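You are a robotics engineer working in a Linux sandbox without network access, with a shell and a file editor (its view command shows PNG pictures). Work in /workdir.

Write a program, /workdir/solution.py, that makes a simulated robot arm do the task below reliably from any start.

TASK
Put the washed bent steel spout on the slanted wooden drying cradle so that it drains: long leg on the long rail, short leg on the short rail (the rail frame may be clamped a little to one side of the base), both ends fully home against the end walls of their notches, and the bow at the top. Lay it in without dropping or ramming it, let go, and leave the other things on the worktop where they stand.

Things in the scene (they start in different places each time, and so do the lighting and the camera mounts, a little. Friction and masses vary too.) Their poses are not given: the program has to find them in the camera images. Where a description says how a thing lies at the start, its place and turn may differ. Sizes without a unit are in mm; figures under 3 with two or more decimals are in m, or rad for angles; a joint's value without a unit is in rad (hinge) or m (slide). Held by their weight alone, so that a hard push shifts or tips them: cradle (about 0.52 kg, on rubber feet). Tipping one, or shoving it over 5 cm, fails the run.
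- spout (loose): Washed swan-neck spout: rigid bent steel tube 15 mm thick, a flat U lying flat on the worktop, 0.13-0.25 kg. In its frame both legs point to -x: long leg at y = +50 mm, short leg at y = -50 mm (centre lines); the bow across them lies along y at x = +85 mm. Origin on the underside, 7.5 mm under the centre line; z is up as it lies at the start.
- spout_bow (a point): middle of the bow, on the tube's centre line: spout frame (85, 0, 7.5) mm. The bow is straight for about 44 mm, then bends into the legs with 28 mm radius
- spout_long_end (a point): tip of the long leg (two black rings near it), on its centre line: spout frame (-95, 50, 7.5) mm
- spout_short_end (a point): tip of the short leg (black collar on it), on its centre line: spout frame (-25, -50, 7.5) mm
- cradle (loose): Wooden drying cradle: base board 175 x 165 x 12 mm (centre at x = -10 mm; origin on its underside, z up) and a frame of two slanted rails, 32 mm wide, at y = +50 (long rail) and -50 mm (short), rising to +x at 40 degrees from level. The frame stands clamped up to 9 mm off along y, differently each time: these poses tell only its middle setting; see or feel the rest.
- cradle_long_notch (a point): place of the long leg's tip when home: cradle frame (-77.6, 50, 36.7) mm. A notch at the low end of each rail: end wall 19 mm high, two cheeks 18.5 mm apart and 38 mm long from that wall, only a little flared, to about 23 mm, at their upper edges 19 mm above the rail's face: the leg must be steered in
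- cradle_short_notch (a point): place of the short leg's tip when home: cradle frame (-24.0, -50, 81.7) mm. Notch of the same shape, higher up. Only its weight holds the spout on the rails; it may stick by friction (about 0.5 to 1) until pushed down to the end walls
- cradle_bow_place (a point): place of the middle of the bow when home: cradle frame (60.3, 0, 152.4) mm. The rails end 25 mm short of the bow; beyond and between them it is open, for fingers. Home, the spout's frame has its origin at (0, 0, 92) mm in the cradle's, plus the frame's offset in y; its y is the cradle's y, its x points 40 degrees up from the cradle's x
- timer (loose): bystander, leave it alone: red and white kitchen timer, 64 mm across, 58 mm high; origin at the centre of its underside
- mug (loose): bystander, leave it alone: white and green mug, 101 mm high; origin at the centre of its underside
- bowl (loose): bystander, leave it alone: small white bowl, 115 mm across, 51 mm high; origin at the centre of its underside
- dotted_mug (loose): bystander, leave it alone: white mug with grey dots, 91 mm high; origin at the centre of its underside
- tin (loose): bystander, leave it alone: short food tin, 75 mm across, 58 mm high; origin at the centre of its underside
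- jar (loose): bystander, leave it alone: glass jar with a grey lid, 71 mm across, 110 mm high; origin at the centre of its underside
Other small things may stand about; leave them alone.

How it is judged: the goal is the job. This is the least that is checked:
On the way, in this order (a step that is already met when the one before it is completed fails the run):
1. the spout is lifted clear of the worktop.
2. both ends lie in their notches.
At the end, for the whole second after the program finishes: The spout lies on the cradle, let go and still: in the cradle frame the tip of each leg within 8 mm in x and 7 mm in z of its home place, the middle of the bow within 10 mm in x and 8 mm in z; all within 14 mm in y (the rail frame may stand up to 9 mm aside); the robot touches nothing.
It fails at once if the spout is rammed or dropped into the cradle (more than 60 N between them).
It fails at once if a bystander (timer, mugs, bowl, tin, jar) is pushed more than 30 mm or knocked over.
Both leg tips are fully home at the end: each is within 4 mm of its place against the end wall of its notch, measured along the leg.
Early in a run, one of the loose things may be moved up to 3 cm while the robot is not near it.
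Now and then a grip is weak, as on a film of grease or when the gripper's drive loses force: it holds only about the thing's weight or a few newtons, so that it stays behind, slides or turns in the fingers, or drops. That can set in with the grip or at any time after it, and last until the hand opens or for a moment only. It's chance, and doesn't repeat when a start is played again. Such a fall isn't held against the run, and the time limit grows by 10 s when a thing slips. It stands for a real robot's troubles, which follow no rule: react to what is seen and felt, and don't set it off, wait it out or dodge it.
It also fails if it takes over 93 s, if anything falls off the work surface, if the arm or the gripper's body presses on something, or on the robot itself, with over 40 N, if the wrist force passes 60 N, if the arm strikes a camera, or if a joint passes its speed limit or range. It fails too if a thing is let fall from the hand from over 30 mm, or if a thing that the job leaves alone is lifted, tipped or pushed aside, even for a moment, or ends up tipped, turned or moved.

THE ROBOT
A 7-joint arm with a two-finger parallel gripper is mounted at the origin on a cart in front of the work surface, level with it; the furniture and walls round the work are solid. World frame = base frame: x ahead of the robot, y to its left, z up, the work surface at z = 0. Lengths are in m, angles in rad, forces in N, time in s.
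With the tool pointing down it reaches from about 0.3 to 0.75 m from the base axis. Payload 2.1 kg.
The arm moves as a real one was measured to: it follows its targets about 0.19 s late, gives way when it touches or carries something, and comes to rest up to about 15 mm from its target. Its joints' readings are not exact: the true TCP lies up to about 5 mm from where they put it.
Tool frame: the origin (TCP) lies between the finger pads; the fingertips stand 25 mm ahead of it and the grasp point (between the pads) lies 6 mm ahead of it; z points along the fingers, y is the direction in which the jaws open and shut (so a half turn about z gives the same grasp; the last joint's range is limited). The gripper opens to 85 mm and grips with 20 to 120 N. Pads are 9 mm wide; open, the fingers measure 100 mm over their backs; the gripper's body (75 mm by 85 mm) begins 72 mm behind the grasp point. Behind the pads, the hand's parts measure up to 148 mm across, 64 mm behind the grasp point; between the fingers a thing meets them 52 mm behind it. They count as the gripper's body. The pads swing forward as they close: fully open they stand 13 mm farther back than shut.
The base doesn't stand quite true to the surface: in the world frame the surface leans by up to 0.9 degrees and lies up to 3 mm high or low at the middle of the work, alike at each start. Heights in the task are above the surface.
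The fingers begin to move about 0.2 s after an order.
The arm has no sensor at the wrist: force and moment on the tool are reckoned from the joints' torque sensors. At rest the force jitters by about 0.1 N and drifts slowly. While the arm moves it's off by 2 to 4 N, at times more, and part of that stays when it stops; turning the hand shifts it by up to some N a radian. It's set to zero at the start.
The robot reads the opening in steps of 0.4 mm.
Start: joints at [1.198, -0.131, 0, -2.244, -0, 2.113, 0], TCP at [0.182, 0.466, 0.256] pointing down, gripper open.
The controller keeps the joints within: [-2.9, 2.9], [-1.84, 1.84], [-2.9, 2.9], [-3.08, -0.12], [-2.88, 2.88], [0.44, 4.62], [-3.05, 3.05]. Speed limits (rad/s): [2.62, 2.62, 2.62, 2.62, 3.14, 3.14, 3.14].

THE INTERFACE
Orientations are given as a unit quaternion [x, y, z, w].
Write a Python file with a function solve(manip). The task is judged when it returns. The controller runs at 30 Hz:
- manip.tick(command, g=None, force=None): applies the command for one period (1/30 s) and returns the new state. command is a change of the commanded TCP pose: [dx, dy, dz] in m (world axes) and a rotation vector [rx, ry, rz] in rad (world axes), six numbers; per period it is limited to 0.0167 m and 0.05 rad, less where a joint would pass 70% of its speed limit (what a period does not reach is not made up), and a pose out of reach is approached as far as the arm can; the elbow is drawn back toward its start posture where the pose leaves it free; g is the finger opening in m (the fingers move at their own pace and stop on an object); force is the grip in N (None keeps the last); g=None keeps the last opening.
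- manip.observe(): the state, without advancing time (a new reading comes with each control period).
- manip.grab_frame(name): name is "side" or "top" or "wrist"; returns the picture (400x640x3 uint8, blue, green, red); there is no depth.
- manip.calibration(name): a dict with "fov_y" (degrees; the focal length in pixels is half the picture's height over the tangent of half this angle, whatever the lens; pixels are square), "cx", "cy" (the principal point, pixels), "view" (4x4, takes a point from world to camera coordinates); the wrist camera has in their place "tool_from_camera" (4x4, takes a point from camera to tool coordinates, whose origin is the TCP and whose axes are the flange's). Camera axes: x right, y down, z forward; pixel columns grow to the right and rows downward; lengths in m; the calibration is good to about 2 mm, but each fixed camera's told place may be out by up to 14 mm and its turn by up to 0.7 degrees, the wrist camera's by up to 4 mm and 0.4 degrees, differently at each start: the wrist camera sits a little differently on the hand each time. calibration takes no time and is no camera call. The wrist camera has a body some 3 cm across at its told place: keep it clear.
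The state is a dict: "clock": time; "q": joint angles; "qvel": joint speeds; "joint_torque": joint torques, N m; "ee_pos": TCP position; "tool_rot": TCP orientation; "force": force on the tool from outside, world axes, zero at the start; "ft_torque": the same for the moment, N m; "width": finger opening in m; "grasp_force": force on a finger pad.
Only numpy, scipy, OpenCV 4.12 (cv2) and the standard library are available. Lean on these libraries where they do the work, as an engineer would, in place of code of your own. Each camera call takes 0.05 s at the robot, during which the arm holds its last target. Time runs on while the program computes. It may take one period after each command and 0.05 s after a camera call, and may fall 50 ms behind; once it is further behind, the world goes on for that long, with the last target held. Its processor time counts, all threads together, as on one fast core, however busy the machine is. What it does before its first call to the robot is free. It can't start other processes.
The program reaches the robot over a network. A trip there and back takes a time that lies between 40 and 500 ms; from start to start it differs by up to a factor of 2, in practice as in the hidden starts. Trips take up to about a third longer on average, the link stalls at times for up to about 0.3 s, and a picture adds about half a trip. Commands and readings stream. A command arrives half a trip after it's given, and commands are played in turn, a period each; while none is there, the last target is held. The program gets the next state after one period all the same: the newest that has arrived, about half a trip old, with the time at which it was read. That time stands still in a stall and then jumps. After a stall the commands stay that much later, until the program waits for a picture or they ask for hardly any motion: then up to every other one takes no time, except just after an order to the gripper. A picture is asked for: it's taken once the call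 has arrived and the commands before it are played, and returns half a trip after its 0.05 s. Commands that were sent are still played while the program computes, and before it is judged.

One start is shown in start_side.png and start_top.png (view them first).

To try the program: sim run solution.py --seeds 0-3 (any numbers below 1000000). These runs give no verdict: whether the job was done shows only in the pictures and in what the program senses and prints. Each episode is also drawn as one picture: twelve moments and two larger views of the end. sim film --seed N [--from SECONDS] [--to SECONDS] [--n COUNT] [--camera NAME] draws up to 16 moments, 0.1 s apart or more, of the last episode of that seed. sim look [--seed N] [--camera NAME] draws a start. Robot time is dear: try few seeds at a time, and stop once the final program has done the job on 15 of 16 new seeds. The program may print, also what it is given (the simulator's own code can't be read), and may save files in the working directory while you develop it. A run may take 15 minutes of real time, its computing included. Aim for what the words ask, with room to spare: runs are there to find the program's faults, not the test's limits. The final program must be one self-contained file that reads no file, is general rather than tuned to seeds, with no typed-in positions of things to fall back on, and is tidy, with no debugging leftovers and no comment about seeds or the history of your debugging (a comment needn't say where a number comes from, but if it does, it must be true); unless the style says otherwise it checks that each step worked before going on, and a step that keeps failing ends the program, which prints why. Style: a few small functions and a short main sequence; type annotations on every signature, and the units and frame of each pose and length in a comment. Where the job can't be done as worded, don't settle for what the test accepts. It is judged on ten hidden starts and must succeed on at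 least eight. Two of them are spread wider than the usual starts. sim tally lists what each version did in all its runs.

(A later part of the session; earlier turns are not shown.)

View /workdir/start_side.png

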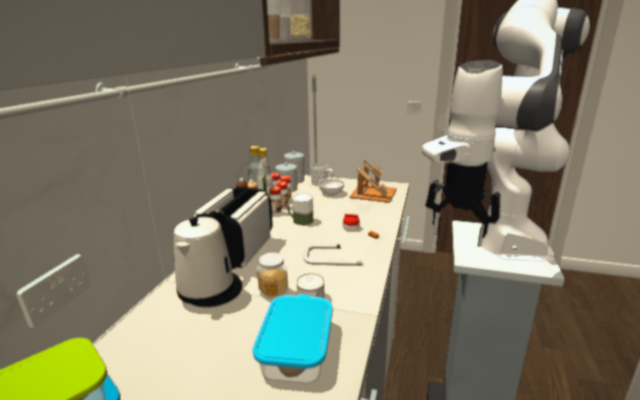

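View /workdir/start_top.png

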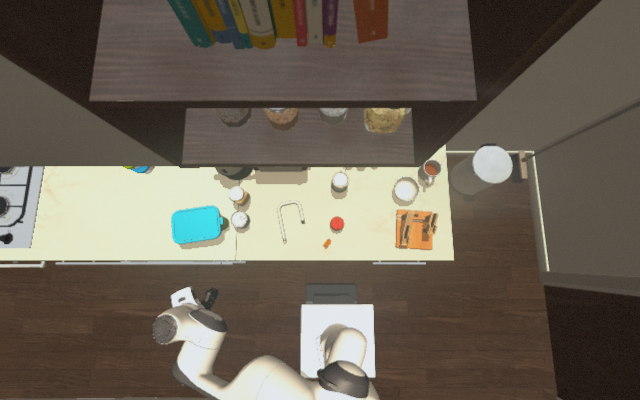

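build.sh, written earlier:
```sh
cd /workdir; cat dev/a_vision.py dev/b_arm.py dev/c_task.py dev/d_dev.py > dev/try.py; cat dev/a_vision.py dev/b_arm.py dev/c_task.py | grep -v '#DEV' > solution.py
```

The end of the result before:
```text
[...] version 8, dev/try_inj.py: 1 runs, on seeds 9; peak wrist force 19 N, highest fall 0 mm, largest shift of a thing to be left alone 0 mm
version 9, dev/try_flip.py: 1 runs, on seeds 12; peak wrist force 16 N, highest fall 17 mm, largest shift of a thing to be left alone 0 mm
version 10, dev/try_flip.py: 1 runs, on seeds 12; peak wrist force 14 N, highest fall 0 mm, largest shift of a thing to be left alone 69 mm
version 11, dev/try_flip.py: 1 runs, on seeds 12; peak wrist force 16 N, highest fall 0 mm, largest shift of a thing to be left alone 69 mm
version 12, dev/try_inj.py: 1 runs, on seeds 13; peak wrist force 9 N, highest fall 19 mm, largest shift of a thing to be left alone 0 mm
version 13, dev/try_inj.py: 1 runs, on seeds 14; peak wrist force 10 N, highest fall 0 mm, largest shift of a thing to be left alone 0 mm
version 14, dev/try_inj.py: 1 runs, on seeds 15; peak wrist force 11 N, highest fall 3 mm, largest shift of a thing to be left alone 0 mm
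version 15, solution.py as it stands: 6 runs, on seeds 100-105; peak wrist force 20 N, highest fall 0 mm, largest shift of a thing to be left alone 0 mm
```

```bash
cd /workdir && cat > dev/ends.py <<'E'
import sys,glob,cv2,numpy as np,os
t=[]
for s in sys.argv[1:]:
    f=max(glob.glob(f'pics/film_*_{s}.png'),key=os.path.getmtime)
    im=cv2.imread(f)[675:,:600].copy()
    cv2.putText(im,s,(500,40),0,1,(0,255,0),2); t.append(im)
while len(t)%3: t.append(t[0]*0)
cv2.imwrite('dev/ends.png',np.vstack([np.hstack(t[i:i+3]) for i in range(0,len(t),3)]))
E
python3 dev/ends.py 100 101 102 103 104 105; sed -n 286,556p solution.py
```

View /workdir/dev/ends.png

```text
    return candidates[np.argmax(on_rails * on_strips)]


def find_cradle(view: View) -> Array:
    """Rough home pose from the top picture: the largest bright orange patch, its rails rising away from the robot."""
    y, x = np.mgrid[WORK_AREA[0, 1]:WORK_AREA[1, 1]:0.005, WORK_AREA[0, 0]:WORK_AREA[1, 0]:0.005]
    blue, green, red = cv2.split(sample(view.image, view.project(np.dstack([x, y, np.full_like(x, 0.03)]))))
    orange = cv2.GaussianBlur(np.clip(np.minimum(red - blue, 3 * (green - blue)), 50, 110), (0, 0), 10)
    if orange.max() < 65:
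        raise Failure("no cradle is seen on the worktop")
    k = np.argmax(orange)
    return search_cradle(view, pose(x.flat[k] + span(0.024, 0.004), y.flat[k] + span(0.024, 0.004), HOME_HEIGHT,
                                    pitch=-SLOPE, yaw=span(1.4, 0.05)))


def fit_cradle(view: View, guess: Array) -> tuple[float, Array]:
    """How well a wrist picture shows the strips of both rails (0 to 1), and the home pose that they give."""
    rough = search_cradle(view, pose(guess[0, 3] + span(0.06, 0.006), guess[1, 3] + span(0.06, 0.003), HOME_HEIGHT,
                                     pitch=-SLOPE, yaw=heading(guess[:3, 0]) + span(0.24, 0.04)))
    return fit_edges(view, strip_edges, rough, np.array([0.01, 0.01, 0.006, 0.01, 0.01, 0.06]))


# ---------------------------------------------------------------- moving

RATE = 30  # commands per s
TRAVEL_HEIGHT = 0.2  # m, world z of the TCP: over the cradle and the bystanders
WRIST = np.array([0, 0, -0.273])  # m, tool frame
WRIST_REACH = 0.765  # m from the base axis
OPEN, AJAR, LOOSE, SHUT = 0.085, 0.033, 0.0133, 0.0  # m, finger openings; held loosely, the tube can pivot
GRIP = 80  # N
FORCE_LIMIT = 35  # N on the tool
# Each joint's frame in the one before (m, rad); the last is moved out to the TCP.
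LINKS = np.array([pose(a, roll=quarters * np.pi / 2) @ pose(z=d) for a, d, quarters in (
    (0, 0.333, 0), (0, 0, -1), (0, 0.316, 1), (0.0825, 0, 1), (-0.0825, 0.384, -1), (0, 0, 1), (0.088, 0.2734, 1))])


def next_joints(joints: Array, tool: Array) -> Array:
    """Joint angles (rad) that the controller will choose for a nearby tool pose."""
    frames = np.array(list(accumulate(LINKS @ pose(yaw=joints), np.matmul)))
    axes, origins = frames[:, :3, 2], frames[:, :3, 3]
    jacobian = np.hstack([np.cross(axes, origins[-1] - origins), axes]).T
    elbow = -0.02 * joints * [0, 0, 1, 0, 1, 0, 0]  # rad, the pull back towards the start posture
    return joints + elbow + np.linalg.pinv(jacobian) @ (difference(tool, frames[-1]) - jacobian @ elbow)


def within_twist(joints: Array, tool: Array) -> Array:
    """A tool pose near these joint angles (rad), twisted back as far as the last joint's range needs."""
    for _ in range(4):
        last = next_joints(joints, tool)[6]
        if abs(last) <= 2.99:
            break
        tool = tool @ pose(yaw=np.sign(last) * 2.99 - last)
    return tool


def within_room(tool: Array) -> Array:
    """A tool pose, drawn in as far as the reach needs and lowered for the wrist to clear the wall cupboard."""
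    wrist, top = apply(tool, np.array([WRIST, [0, 0, -0.355]]))  # m, world
    inward = min(0, WRIST_REACH - norm(wrist[:2])) * unit(wrist[:2])
    down = min(0, 0.545 + 3 * max(0, 0.52 - top[0]) - top[2])
    return nudged(tool, np.r_[inward, down, 0, 0, 0])


def split(tool: Array) -> Array:
    """A tool pose as position (m), lean (rotation vector, rad) and twist from facing outward (rad)."""
    x, y, z, w = Rotation.from_matrix(tool[:3, :3] * [1, -1, -1]).as_quat()
    yaw = 2 * np.arctan2(z, w)
    lean = (Rotation.from_quat([x, y, z, w]) * Rotation.from_euler("z", -yaw)).as_rotvec()
    return np.r_[tool[:3, 3], lean, wrapped(yaw - heading(tool[:3, 3]))]


def joined(parts: Array) -> Array:
    """The tool pose that splits into these parts."""
    return nudged(pose(roll=np.pi, yaw=heading(parts) + parts[6]), parts[:6])


class Arm:
    """Smooth moves of a soft arm whose readings come late."""

    def __init__(self, manip: Any) -> None:
        self.manip = manip
        self.state = manip.observe()
        self.goal = self.sent = self.tool  # tool poses: wanted, and last commanded
        self.joints = np.array(self.state["q"])  # rad, for the goal
        self.bias = np.zeros(6)  # nudge (m, rad) added to the goal against joint friction and load
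        self.eased_bias = np.zeros(6)
        self.opening = OPEN  # m, as ordered
        self.parked = self.last_held_at = self.tool  # tool poses: clear of the top view; last with the spout
        self.trips: list[float] = []  # s, over the network and back

    @property
    def tool(self) -> Array:
        """The tool's pose as last read."""
        return tool_pose(self.state)

    @property
    def holding(self) -> bool:
        """Whether the closed fingers are kept apart by the tube."""
        return self.opening < AJAR and 0.004 < self.state["width"] < 0.022

    def tick(self) -> None:
        """Command the biased goal for one period."""
        self.eased_bias += 0.35 * (self.bias - self.eased_bias)
        target = nudged(self.goal, self.eased_bias)
        self.state = self.manip.tick(difference(target, self.sent), self.opening, GRIP)
        self.sent, self.joints = target, next_joints(self.joints, self.goal)
        if self.holding:
            self.last_held_at = self.tool

    def rest(self, wait: float = 0.3) -> None:
        """Hold until the readings are `wait` s past the last command and show the tool at rest."""
        due = self.state["clock"] + np.median(self.trips) + wait
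        while self.state["clock"] < due + 1:
            before, since = self.tool, self.state["clock"]
            while self.state["clock"] < since + 0.09:
                self.tick()
            if self.state["clock"] > due and norm(difference(self.tool, before)[:3]) < 0.0005:
                return

    def within_a_period(self, tool: Array) -> bool:
        """Whether the step from the goal to this tool pose stays under the controller's speed limits."""
        step, swing = difference(tool, self.goal), abs(next_joints(self.joints, tool) - self.joints).max()
        return norm(step[:3]) < 0.0135 and norm(step[3:]) < 0.046 and swing < 0.05  # m, rad, rad

    def move(self, goal: Array, speed: float = 0.25, wary: bool = False) -> bool:
        """Send the tool straight to a pose at a mean speed (m/s), twisting the way the last joint can.

        A wary move stops short, and returns False, when the grip is felt to fade."""
        start, end = split(self.goal), split(goal)
        if abs(end[6] - start[6]) > 5.8:  # not worth nearly a full turn
            end[6] = start[6] + wrapped(end[6] - start[6])
        end[6] = np.clip(end[6], -3.06, 3.06)
        change, phase = end - start, 0.0
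        carrying, pad_force = self.holding, self.state["grasp_force"]
        seconds = max(norm(change[:3]) / speed, norm(change[3:6]) / 0.35, abs(change[6]) / 0.9, 0.3)
        while phase < 1:
            for slowing in 0.7 ** np.arange(8):
                ahead = min(1, phase + slowing / (seconds * RATE))
                tool = within_twist(self.joints, within_room(joined(start + change * ahead ** 2 * (3 - 2 * ahead))))
                if self.within_a_period(tool):
                    break
            phase, self.goal = ahead, tool
            self.tick()
            if norm(self.state["force"]) > FORCE_LIMIT:
                self.relax()
                raise Failure("the hand ran into something")
            if carrying and not self.holding:
                raise Failure("the spout slipped out of the hand")
            if wary and self.state["grasp_force"] < pad_force - 15:
                return False
        return True

    def aim_off(self) -> None:
        """Add to the bias what the resting tool still misses of its goal."""
        most = np.repeat([0.015, 0.05], 3)  # m, rad
        self.bias = self.bias + np.clip(difference(self.goal, self.tool), -most, most)

    def press(self, direction: Array, travel: float, force: float) -> None:
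        """Creep along a world direction until `force` N resists, or the target has gone `travel` m."""
        free, step = np.array(self.state["force"]), 0.0007  # N, m
        for _ in range(int(travel / step)):
            self.goal = nudged(self.goal, np.r_[direction * step, 0, 0, 0])
            self.tick()
            if (free - self.state["force"]) @ direction > force:
                break
        self.rest(0.15)

    def relax(self) -> None:
        """Stop pushing: ease the target back to where the tool is."""
        self.goal = self.tool
        self.bias, self.eased_bias = np.zeros(6), difference(self.sent, self.goal)

    def grip(self, opening: float) -> None:
        """Set the finger opening (m) and wait for the fingers."""
        self.opening = opening
        self.rest(0.5)

    def look(self, camera: str = "wrist") -> View:
        """Take a picture; the time that it takes also tells the network's delay."""
        asked = self.manip.observe()["clock"]
        image = self.manip.grab_frame(camera)
        self.state = self.manip.observe()
        self.joints = next_joints(np.array(self.state["q"]), self.goal)
        self.trips.append(np.clip((self.state["clock"] - asked - 0.05) / 1.5, 0.05, 0.65))
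        return View(image, self.manip.calibration(camera), self.state)


# ---------------------------------------------------------------- finding and taking the spout

PINCH = 0.019  # m along the tool's z, from the TCP to the centre line of a tube taken off the worktop
BACK_ROW = 0.72  # m, world x behind which the tall appliances stand
# Outermost points of the fingers, knuckles, body and wrist handle (m, tool frame).
HAND = np.array([[x, side * y, z] for side in (1, -1) for x, y, z in (
    (0, 0.025, 0.02), (0, 0.055, -0.035), (0, 0.066, -0.06), (0.04, 0.02, -0.07), (-0.04, 0.02, -0.07),
    (0.045, 0, -0.15))] + [[0.075, 0.075, -0.18]])


@dataclass
class Scene:
    """What is known of the things."""
    home: Array  # pose of the home frame
    spout: Array  # pose of the spout when it was last seen lying
    top: View  # the picture from above at the start
    top_spout: Array  # pose of the spout according to that picture
    first_place: Array  # pose of the spout where it first lay, which is clear of other things
    held: Array  # pose of the spout in the tool frame, while it is held
    surveyed: bool = False  # whether first_place has been measured from close by


def tip_errors(spout: Array, home: Array) -> Array:
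    """How far (m, home frame) the long and the short tip are from their places."""
    return apply(inv(home) @ spout, TIPS) - TIPS


def in_notches(spout: Array, home: Array) -> bool:
    """Whether both tips are between their cheeks, home or not."""
    return bool(np.all(abs(tip_errors(spout, home)) < [0.034, 0.005, 0.011]))  # m, home frame


def about_leg(side: float, roll: Any, pitch: Any = 0., along: float = 0.) -> Array:
    """Turns (rad), in the spout frame, about the point at x = along (m) on a leg (+1 long, -1 short)."""
    pivot = pose(along, side * 0.05, RADIUS)
    return pivot @ pose(roll=roll, pitch=pitch) @ inv(pivot)


def leg_grasp(side: float, along: float, lean: float) -> Array:
    """Tool pose in the spout frame: on a leg at x = along (m), leaning (rad) towards the bow."""
    return pose(along, side * 0.05, RADIUS, np.pi, lean) @ pose(z=-PINCH)


def describe_grip(held: Array) -> tuple[float, float, float, float]:
    """Side, place along the leg (m), lean (rad) and the other leg's droop (rad), for a spout in the tool frame."""
    along, across, _, _ = inv(held) @ [0, 0, PINCH, 1]
    side = np.sign(across)
    return side, along, np.arctan2(-held[2, 0], held[0, 0]), side * np.arctan2(held[1, 2], -held[1, 1])


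def crowding(scene: Scene, side: int) -> float:
    """Share of the knuckles' room outside a leg that is not bare worktop in the top picture; colour counts double."""
    top, spout = scene.top, scene.top_spout @ inv(scene.first_place) @ scene.spout
    x, y = np.meshgrid(np.linspace(0.015, 0.075, 12), np.linspace(0.088, 0.118, 7))  # m, spout frame
    room = sample(top.image, top.project(apply(spout, np.dstack([x, side * y, 0 * x])) + [0, 0, 0.05]))
    bare = sample(top.image, top.project(apply(scene.top_spout, np.dstack([x - 0.02, y - 0.1, 0 * x]))))
    unlike = abs(room - np.median(bare, axis=(0, 1)))
    return float(np.mean(unlike.max(axis=2) > 14) + np.mean(np.ptp(unlike, axis=2) > 45))


def awkwardness(tool: Array, home: Array) -> float:
    """Cost of a tool pose that nears the back row or the cradle, or the limits of the arm."""
    hand = apply(tool, HAND)
    x, y, z = apply(inv(home @ pose(pitch=SLOPE) @ pose(z=-HOME_HEIGHT)), hand).T  # m, cradle frame
    cradle_top = np.maximum(0.02, np.minimum(0.14, 0.125 + x * np.tan(SLOPE)) * (abs(y) < 0.08))  # m
    in_cradle = np.min([0.1 - abs(x + 0.01), 0.095 - abs(y), cradle_top - z], axis=0).max()  # m
    reach = norm(apply(tool, WRIST)[0, :2])  # m
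    lengths = [hand[:, 0].max() - BACK_ROW, reach - WRIST_REACH, 0.39 - reach, 3 * in_cradle]  # m too far
    angles = [2 * (np.arccos(min(1, -tool[2, 2])) - 0.45), abs(split(tool)[6]) - 2.95]  # rad too much lean, twist
    return 150 * np.maximum(lengths, 0).sum() + 15 * np.maximum(angles, 0).sum()


def choose_grasp(scene: Scene) -> Array:
    """Tool pose in the spout frame, about abreast of the centre of mass, with the jaws near level.

    Best is the long leg and a lean of half the rails' slope, where the surroundings allow it."""
    if in_notches(scene.spout, scene.home):
        return leg_grasp(1, 0.024, SLOPE / 2)
    roll = np.arctan2(scene.spout[2, 1], scene.spout[2, 2])
    options = []
    for side, along in ((1, 0.024), (-1, 0.036)):
        side_cost = 10 * crowding(scene, side) - 0.7 * side
        for lean in np.radians([-15, 0, 10, 15, 20]):
            grasp = about_leg(side, np.clip(roll, -0.25, 0.25) - roll) @ leg_grasp(side, along, lean)
```

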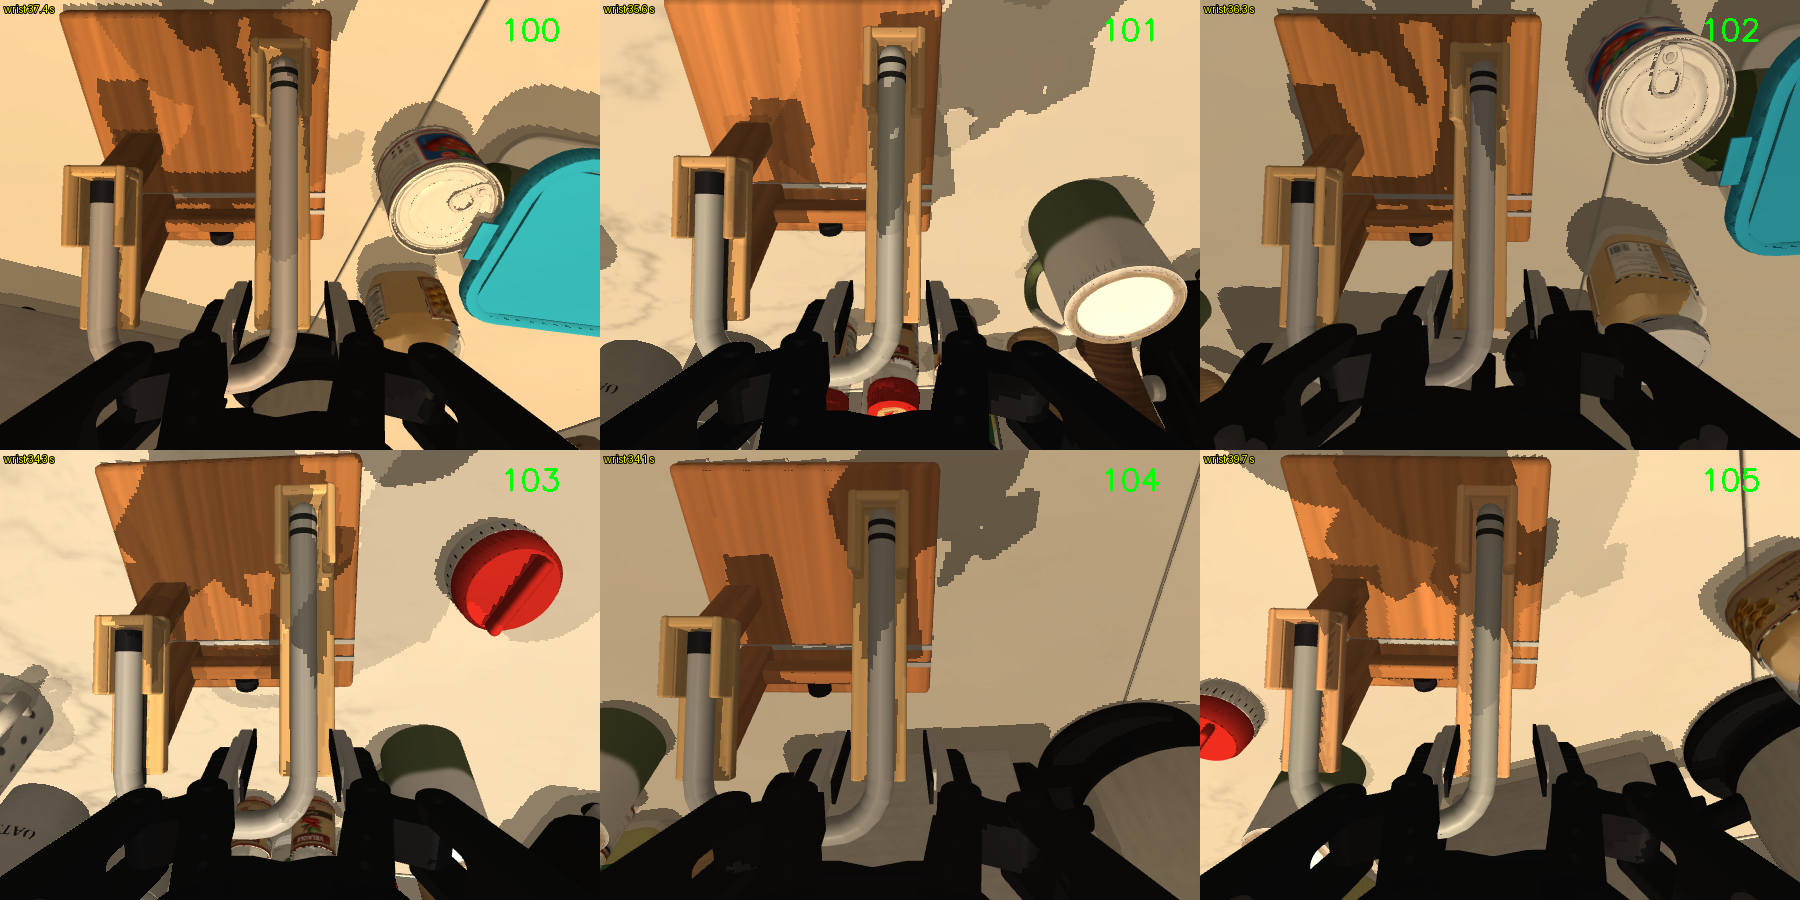

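```bash
cd /workdir && sim film --seed 101 --from 10 --to 17.5 --n 16 --camera wrist; md5sum solution.py; sim run solution.py --seeds 106-110
```

```text
picture: /workdir/pics/part_4_101.png
a67918063235abbe2459dc957165836a  solution.py
seed 106: ran (31.97 s, 0.6 s of it while the program computed)
  peaks (forces smoothed over 0.04 s; joint_speed as a share of its limit): {'wrist_N': 8.86, 'joint_speed': 0.25}
  printed:
    tips from home (mm along, across, above the rails): [[0.2, -0.1, 5.5], [-0.4, -0.5, 1.3]]
    done: the spout lies home on the cradle
seed 107: ran (36.21 s, 0.31 s of it while the program computed)
  peaks (forces smoothed over 0.04 s; joint_speed as a share of its limit): {'wrist_N': 9.42, 'joint_speed': 0.31}
  printed:
    tips from home (mm along, across, above the rails): [[0.3, 2.2, 3.6], [0.4, 2.2, 2.9]]
    done: the spout lies home on the cradle
seed 108: ran (35.71 s, 0.42 s of it while the program computed)
  peaks (forces smoothed over 0.04 s; joint_speed as a share of its limit): {'wrist_N': 13.6, 'joint_speed': 0.43}
  printed:
    tips from home (mm along, across, above the rails): [[0.1, -0.3, 2.8], [-0.3, -0.6, 1.2]]
    done: the spout lies home on the cradle
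seed 109: ran (34.42 s, 0.53 s of it while the program computed)
  peaks (forces smoothed over 0.04 s; joint_speed as a share of its limit): {'wrist_N': 12.47, 'joint_speed': 0.35}
  printed:
    tips from home (mm along, across, above the rails): [[0.4, -0.4, 3.9], [-0.0, -0.7, 1.7]]
    done: the spout lies home on the cradle
seed 110: ran (37.86 s, 0.48 s of it while the program computed)
  peaks (forces smoothed over 0.04 s; joint_speed as a share of its limit): {'wrist_N': 15.66, 'joint_speed': 0.43}
  printed:
    tips from home (mm along, across, above the rails): [[1.6, 1.8, 5.0], [1.0, 1.5, 2.2]]
    done: the spout lies home on the cradle
seed 106 drawn, picture: /workdir/pics/film_32_106.png
seed 107 drawn, picture: /workdir/pics/film_32_107.png
seed 108 drawn, picture: /workdir/pics/film_32_108.png
seed 109 drawn, picture: /workdir/pics/film_32_109.png
seed 110 drawn, picture: /workdir/pics/film_32_110.png
5 run
```

View /workdir/pics/part_4_101.png

```bash
cd /workdir && python3 dev/ends.py 106 107 108 109 110; sim tally | tail -1; sim film --seed 106 --from 26 --to 32 --n 16 --camera wrist
```

View /workdir/dev/ends.png

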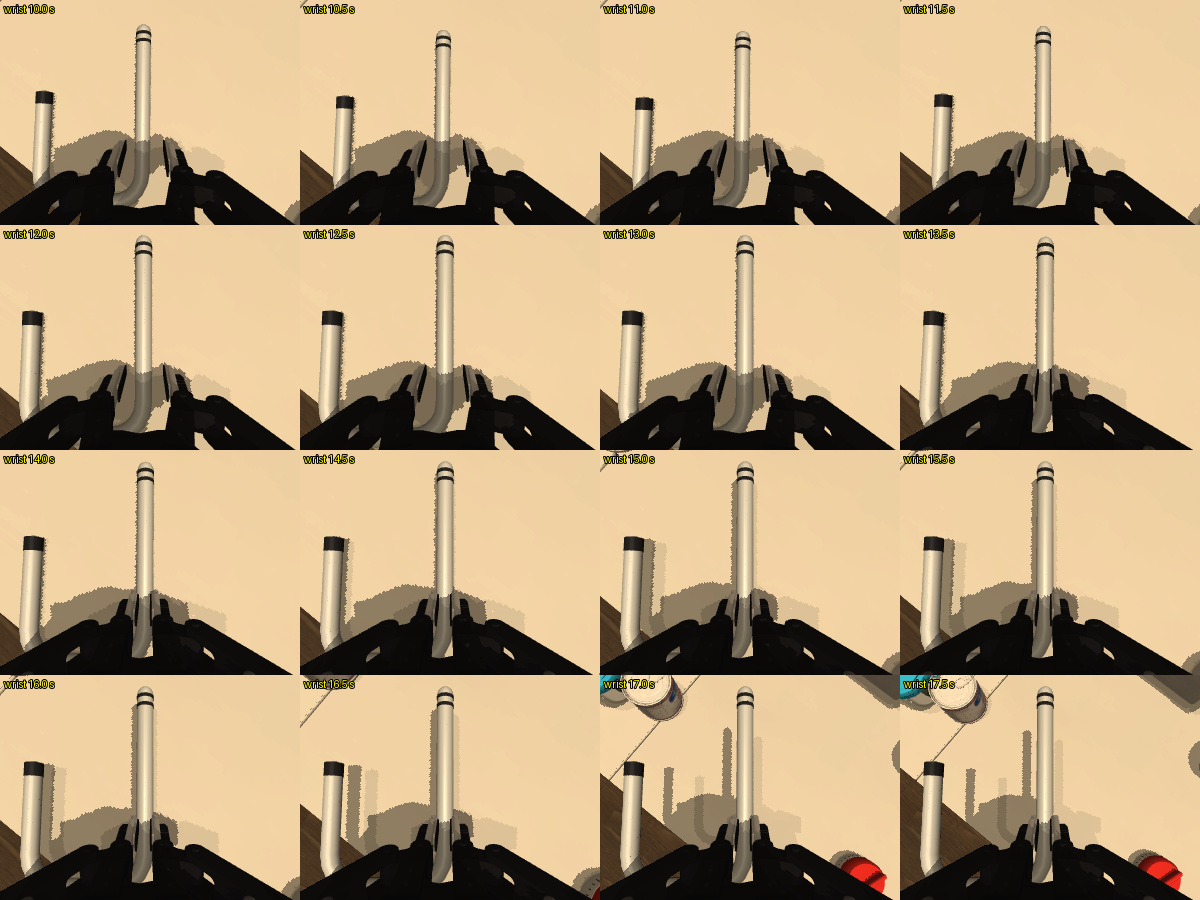

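```text
version 15, solution.py as it stands: 11 runs, on seeds 100-110; peak wrist force 20 N, highest fall 0 mm, largest shift of a thing to be left alone 0 mm
picture: /workdir/pics/part_5_106.png
```

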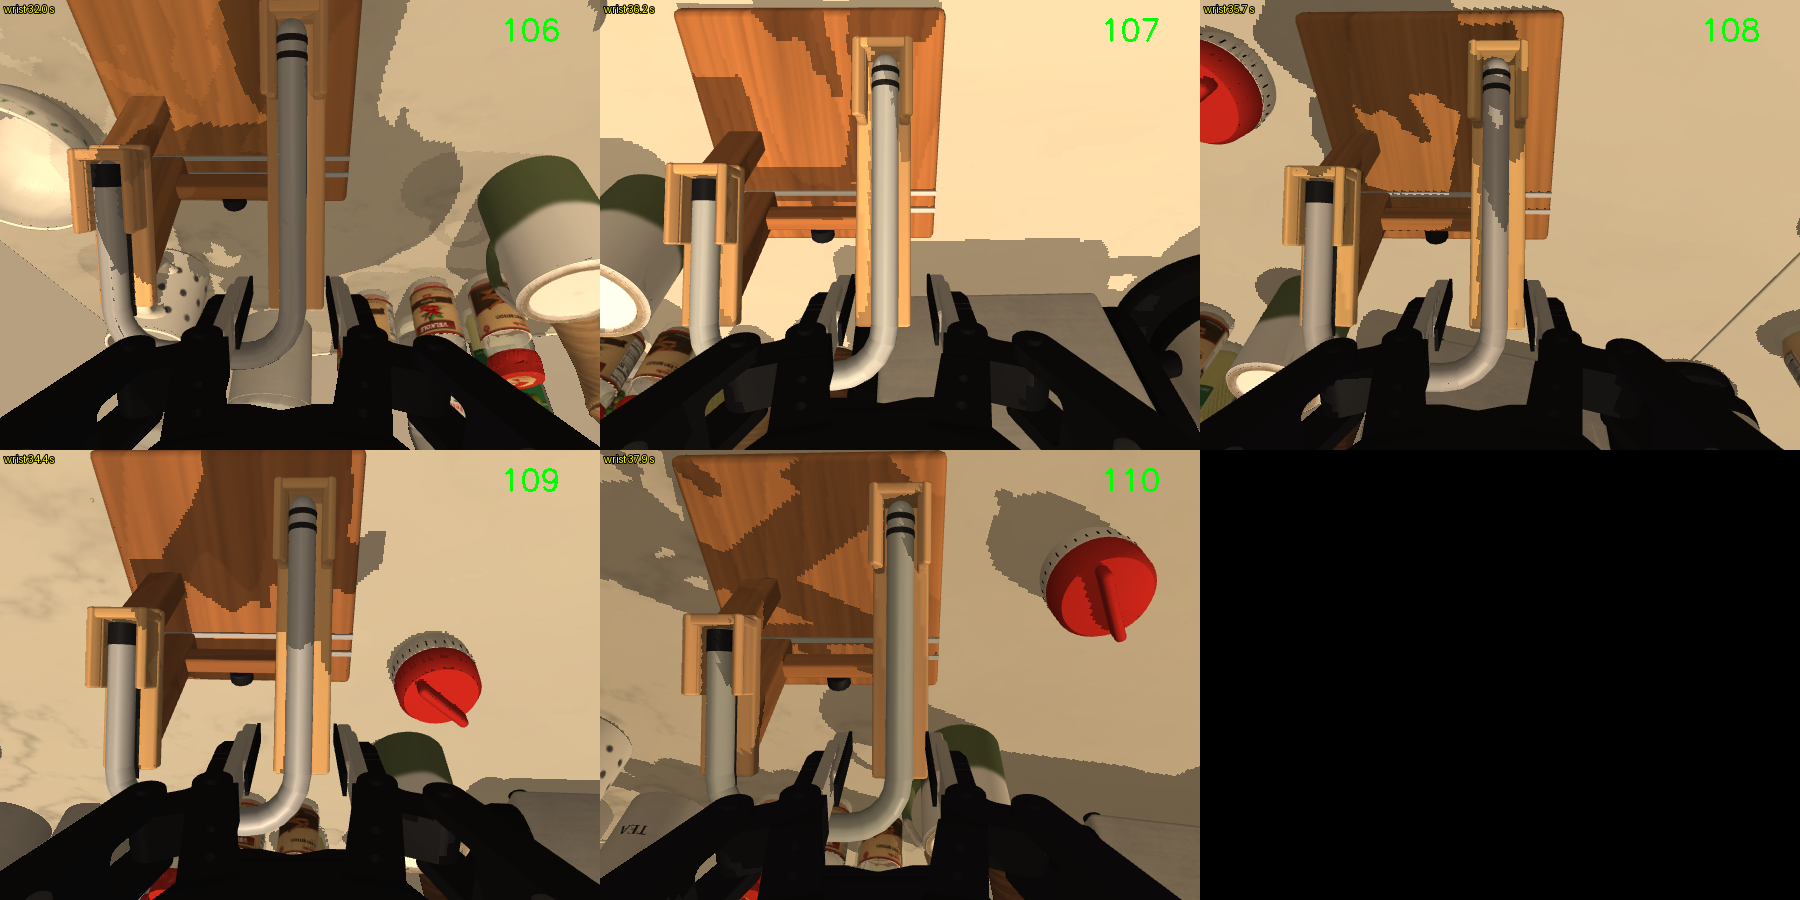

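View /workdir/pics/part_5_106.png

```bash
cd /workdir && ls -lt dev/rec | head -30; cat dev/build.sh; cat dev/show.py; grep -n "#DEV" dev/*.py | grep -v "^dev/try" | cut -c1-260
```

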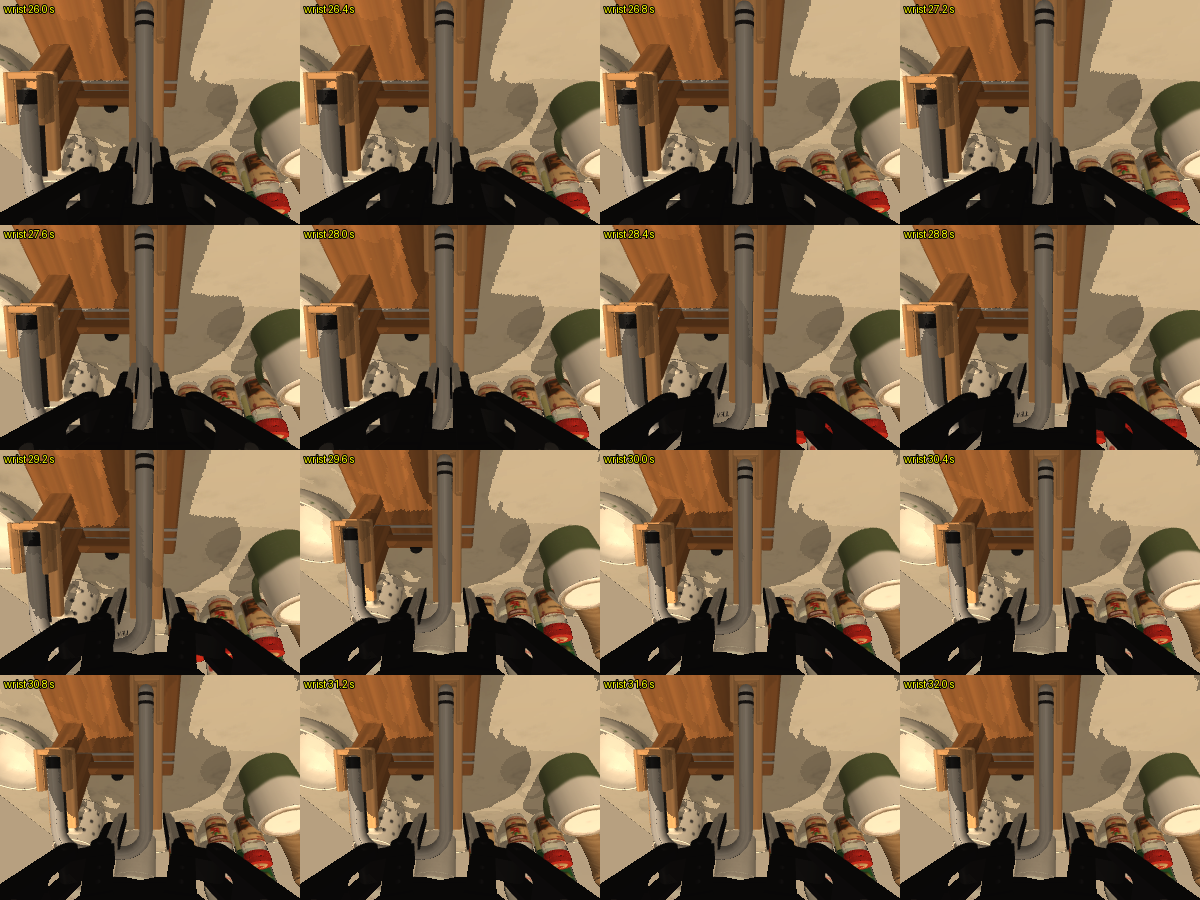

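```text
total 130412
-rw-r--r-- 1 agent agent 14805260 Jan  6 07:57 89715.pkl
-rw-r--r-- 1 agent agent  6924695 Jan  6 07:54 33536.pkl
-rw-r--r-- 1 agent agent 17667322 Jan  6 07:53 11510.pkl
-rw-r--r-- 1 agent agent 11259281 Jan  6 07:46 24119.pkl
-rw-r--r-- 1 agent agent 12098933 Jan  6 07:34 26465.pkl
-rw-r--r-- 1 agent agent 13526835 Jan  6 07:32 17898.pkl
-rw-r--r-- 1 agent agent 14627810 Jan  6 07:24 17634.pkl
-rw-r--r-- 1 agent agent  9374095 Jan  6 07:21 34863.pkl
-rw-r--r-- 1 agent agent  7580204 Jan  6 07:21 60878.pkl
-rw-r--r-- 1 agent agent  7593649 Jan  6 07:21 72832.pkl
-rw-r--r-- 1 agent agent 10232305 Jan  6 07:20 41758.pkl
-rw-r--r-- 1 agent agent  7828785 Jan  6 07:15 3.pkl
cd /workdir; cat dev/a_vision.py dev/b_arm.py dev/c_task.py dev/d_dev.py > dev/try.py; cat dev/a_vision.py dev/b_arm.py dev/c_task.py | grep -v '#DEV' > solution.py
import sys;sys.path.insert(0,'dev')
from t1 import *
PICS,N,LOG=pickle.load(open(f'dev/rec/{sys.argv[1]}.pkl','rb'));sel=list(map(int,sys.argv[2:])) or range(len(PICS));k=1.5 if len(sel)<5 else 1
sheet([draw(View(*PICS[i][1:]),[n[1:] for n in N if n[0]==i],k) for i in sel],2 if k>1 else 3,'dev/m.png')
dev/a_vision.py:273:    note('spout',view,spout,[f[0] for f in fits]) #DEV
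dev/b_arm.py:89:        LOG.append((self.goal,target,self.state)) #DEV
dev/b_arm.py:138:        say('miss',self.state['clock'],difference(self.goal, self.tool)*1000,'q7',self.state['q'][6]) #DEV
dev/b_arm.py:149:        say('press',self.state['clock'],(free - self.state["force"]) @ direction,difference(self.goal,self.tool)*1000) #DEV
dev/b_arm.py:168:        PICS.append((camera,image,self.manip.calibration(camera),self.state)) #DEV
dev/c_task.py:125:    note('spout',view,spout,[agreement]) #DEV
dev/c_task.py:134:    say('spout',six(scene.spout),'grasp',six(grasp)) #DEV
dev/c_task.py:158:        say('touch',difference(arm.tool, tool)*1000) #DEV
dev/c_task.py:184:    say('grip',side,along*1000,np.degrees(lean),np.degrees(droop),six(scene.held)) #DEV
dev/c_task.py:232:        say('home',six(home),(inv(home) @ view.tool)[1, 3]*1000) #DEV
dev/c_task.py:261:    say('hover',errors.ravel()*1000) #DEV
dev/c_task.py:268:    say('down',tip_errors(spout, scene.home).ravel()*1000) #DEV
dev/c_task.py:295:    say('pushed',tip_errors(arm.tool @ scene.held, scene.home).ravel()*1000) #DEV
dev/c_task.py:324:    say('putback',arm.state['clock'],side,along*1000,np.degrees(lean),np.degrees(droop)) #DEV
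```

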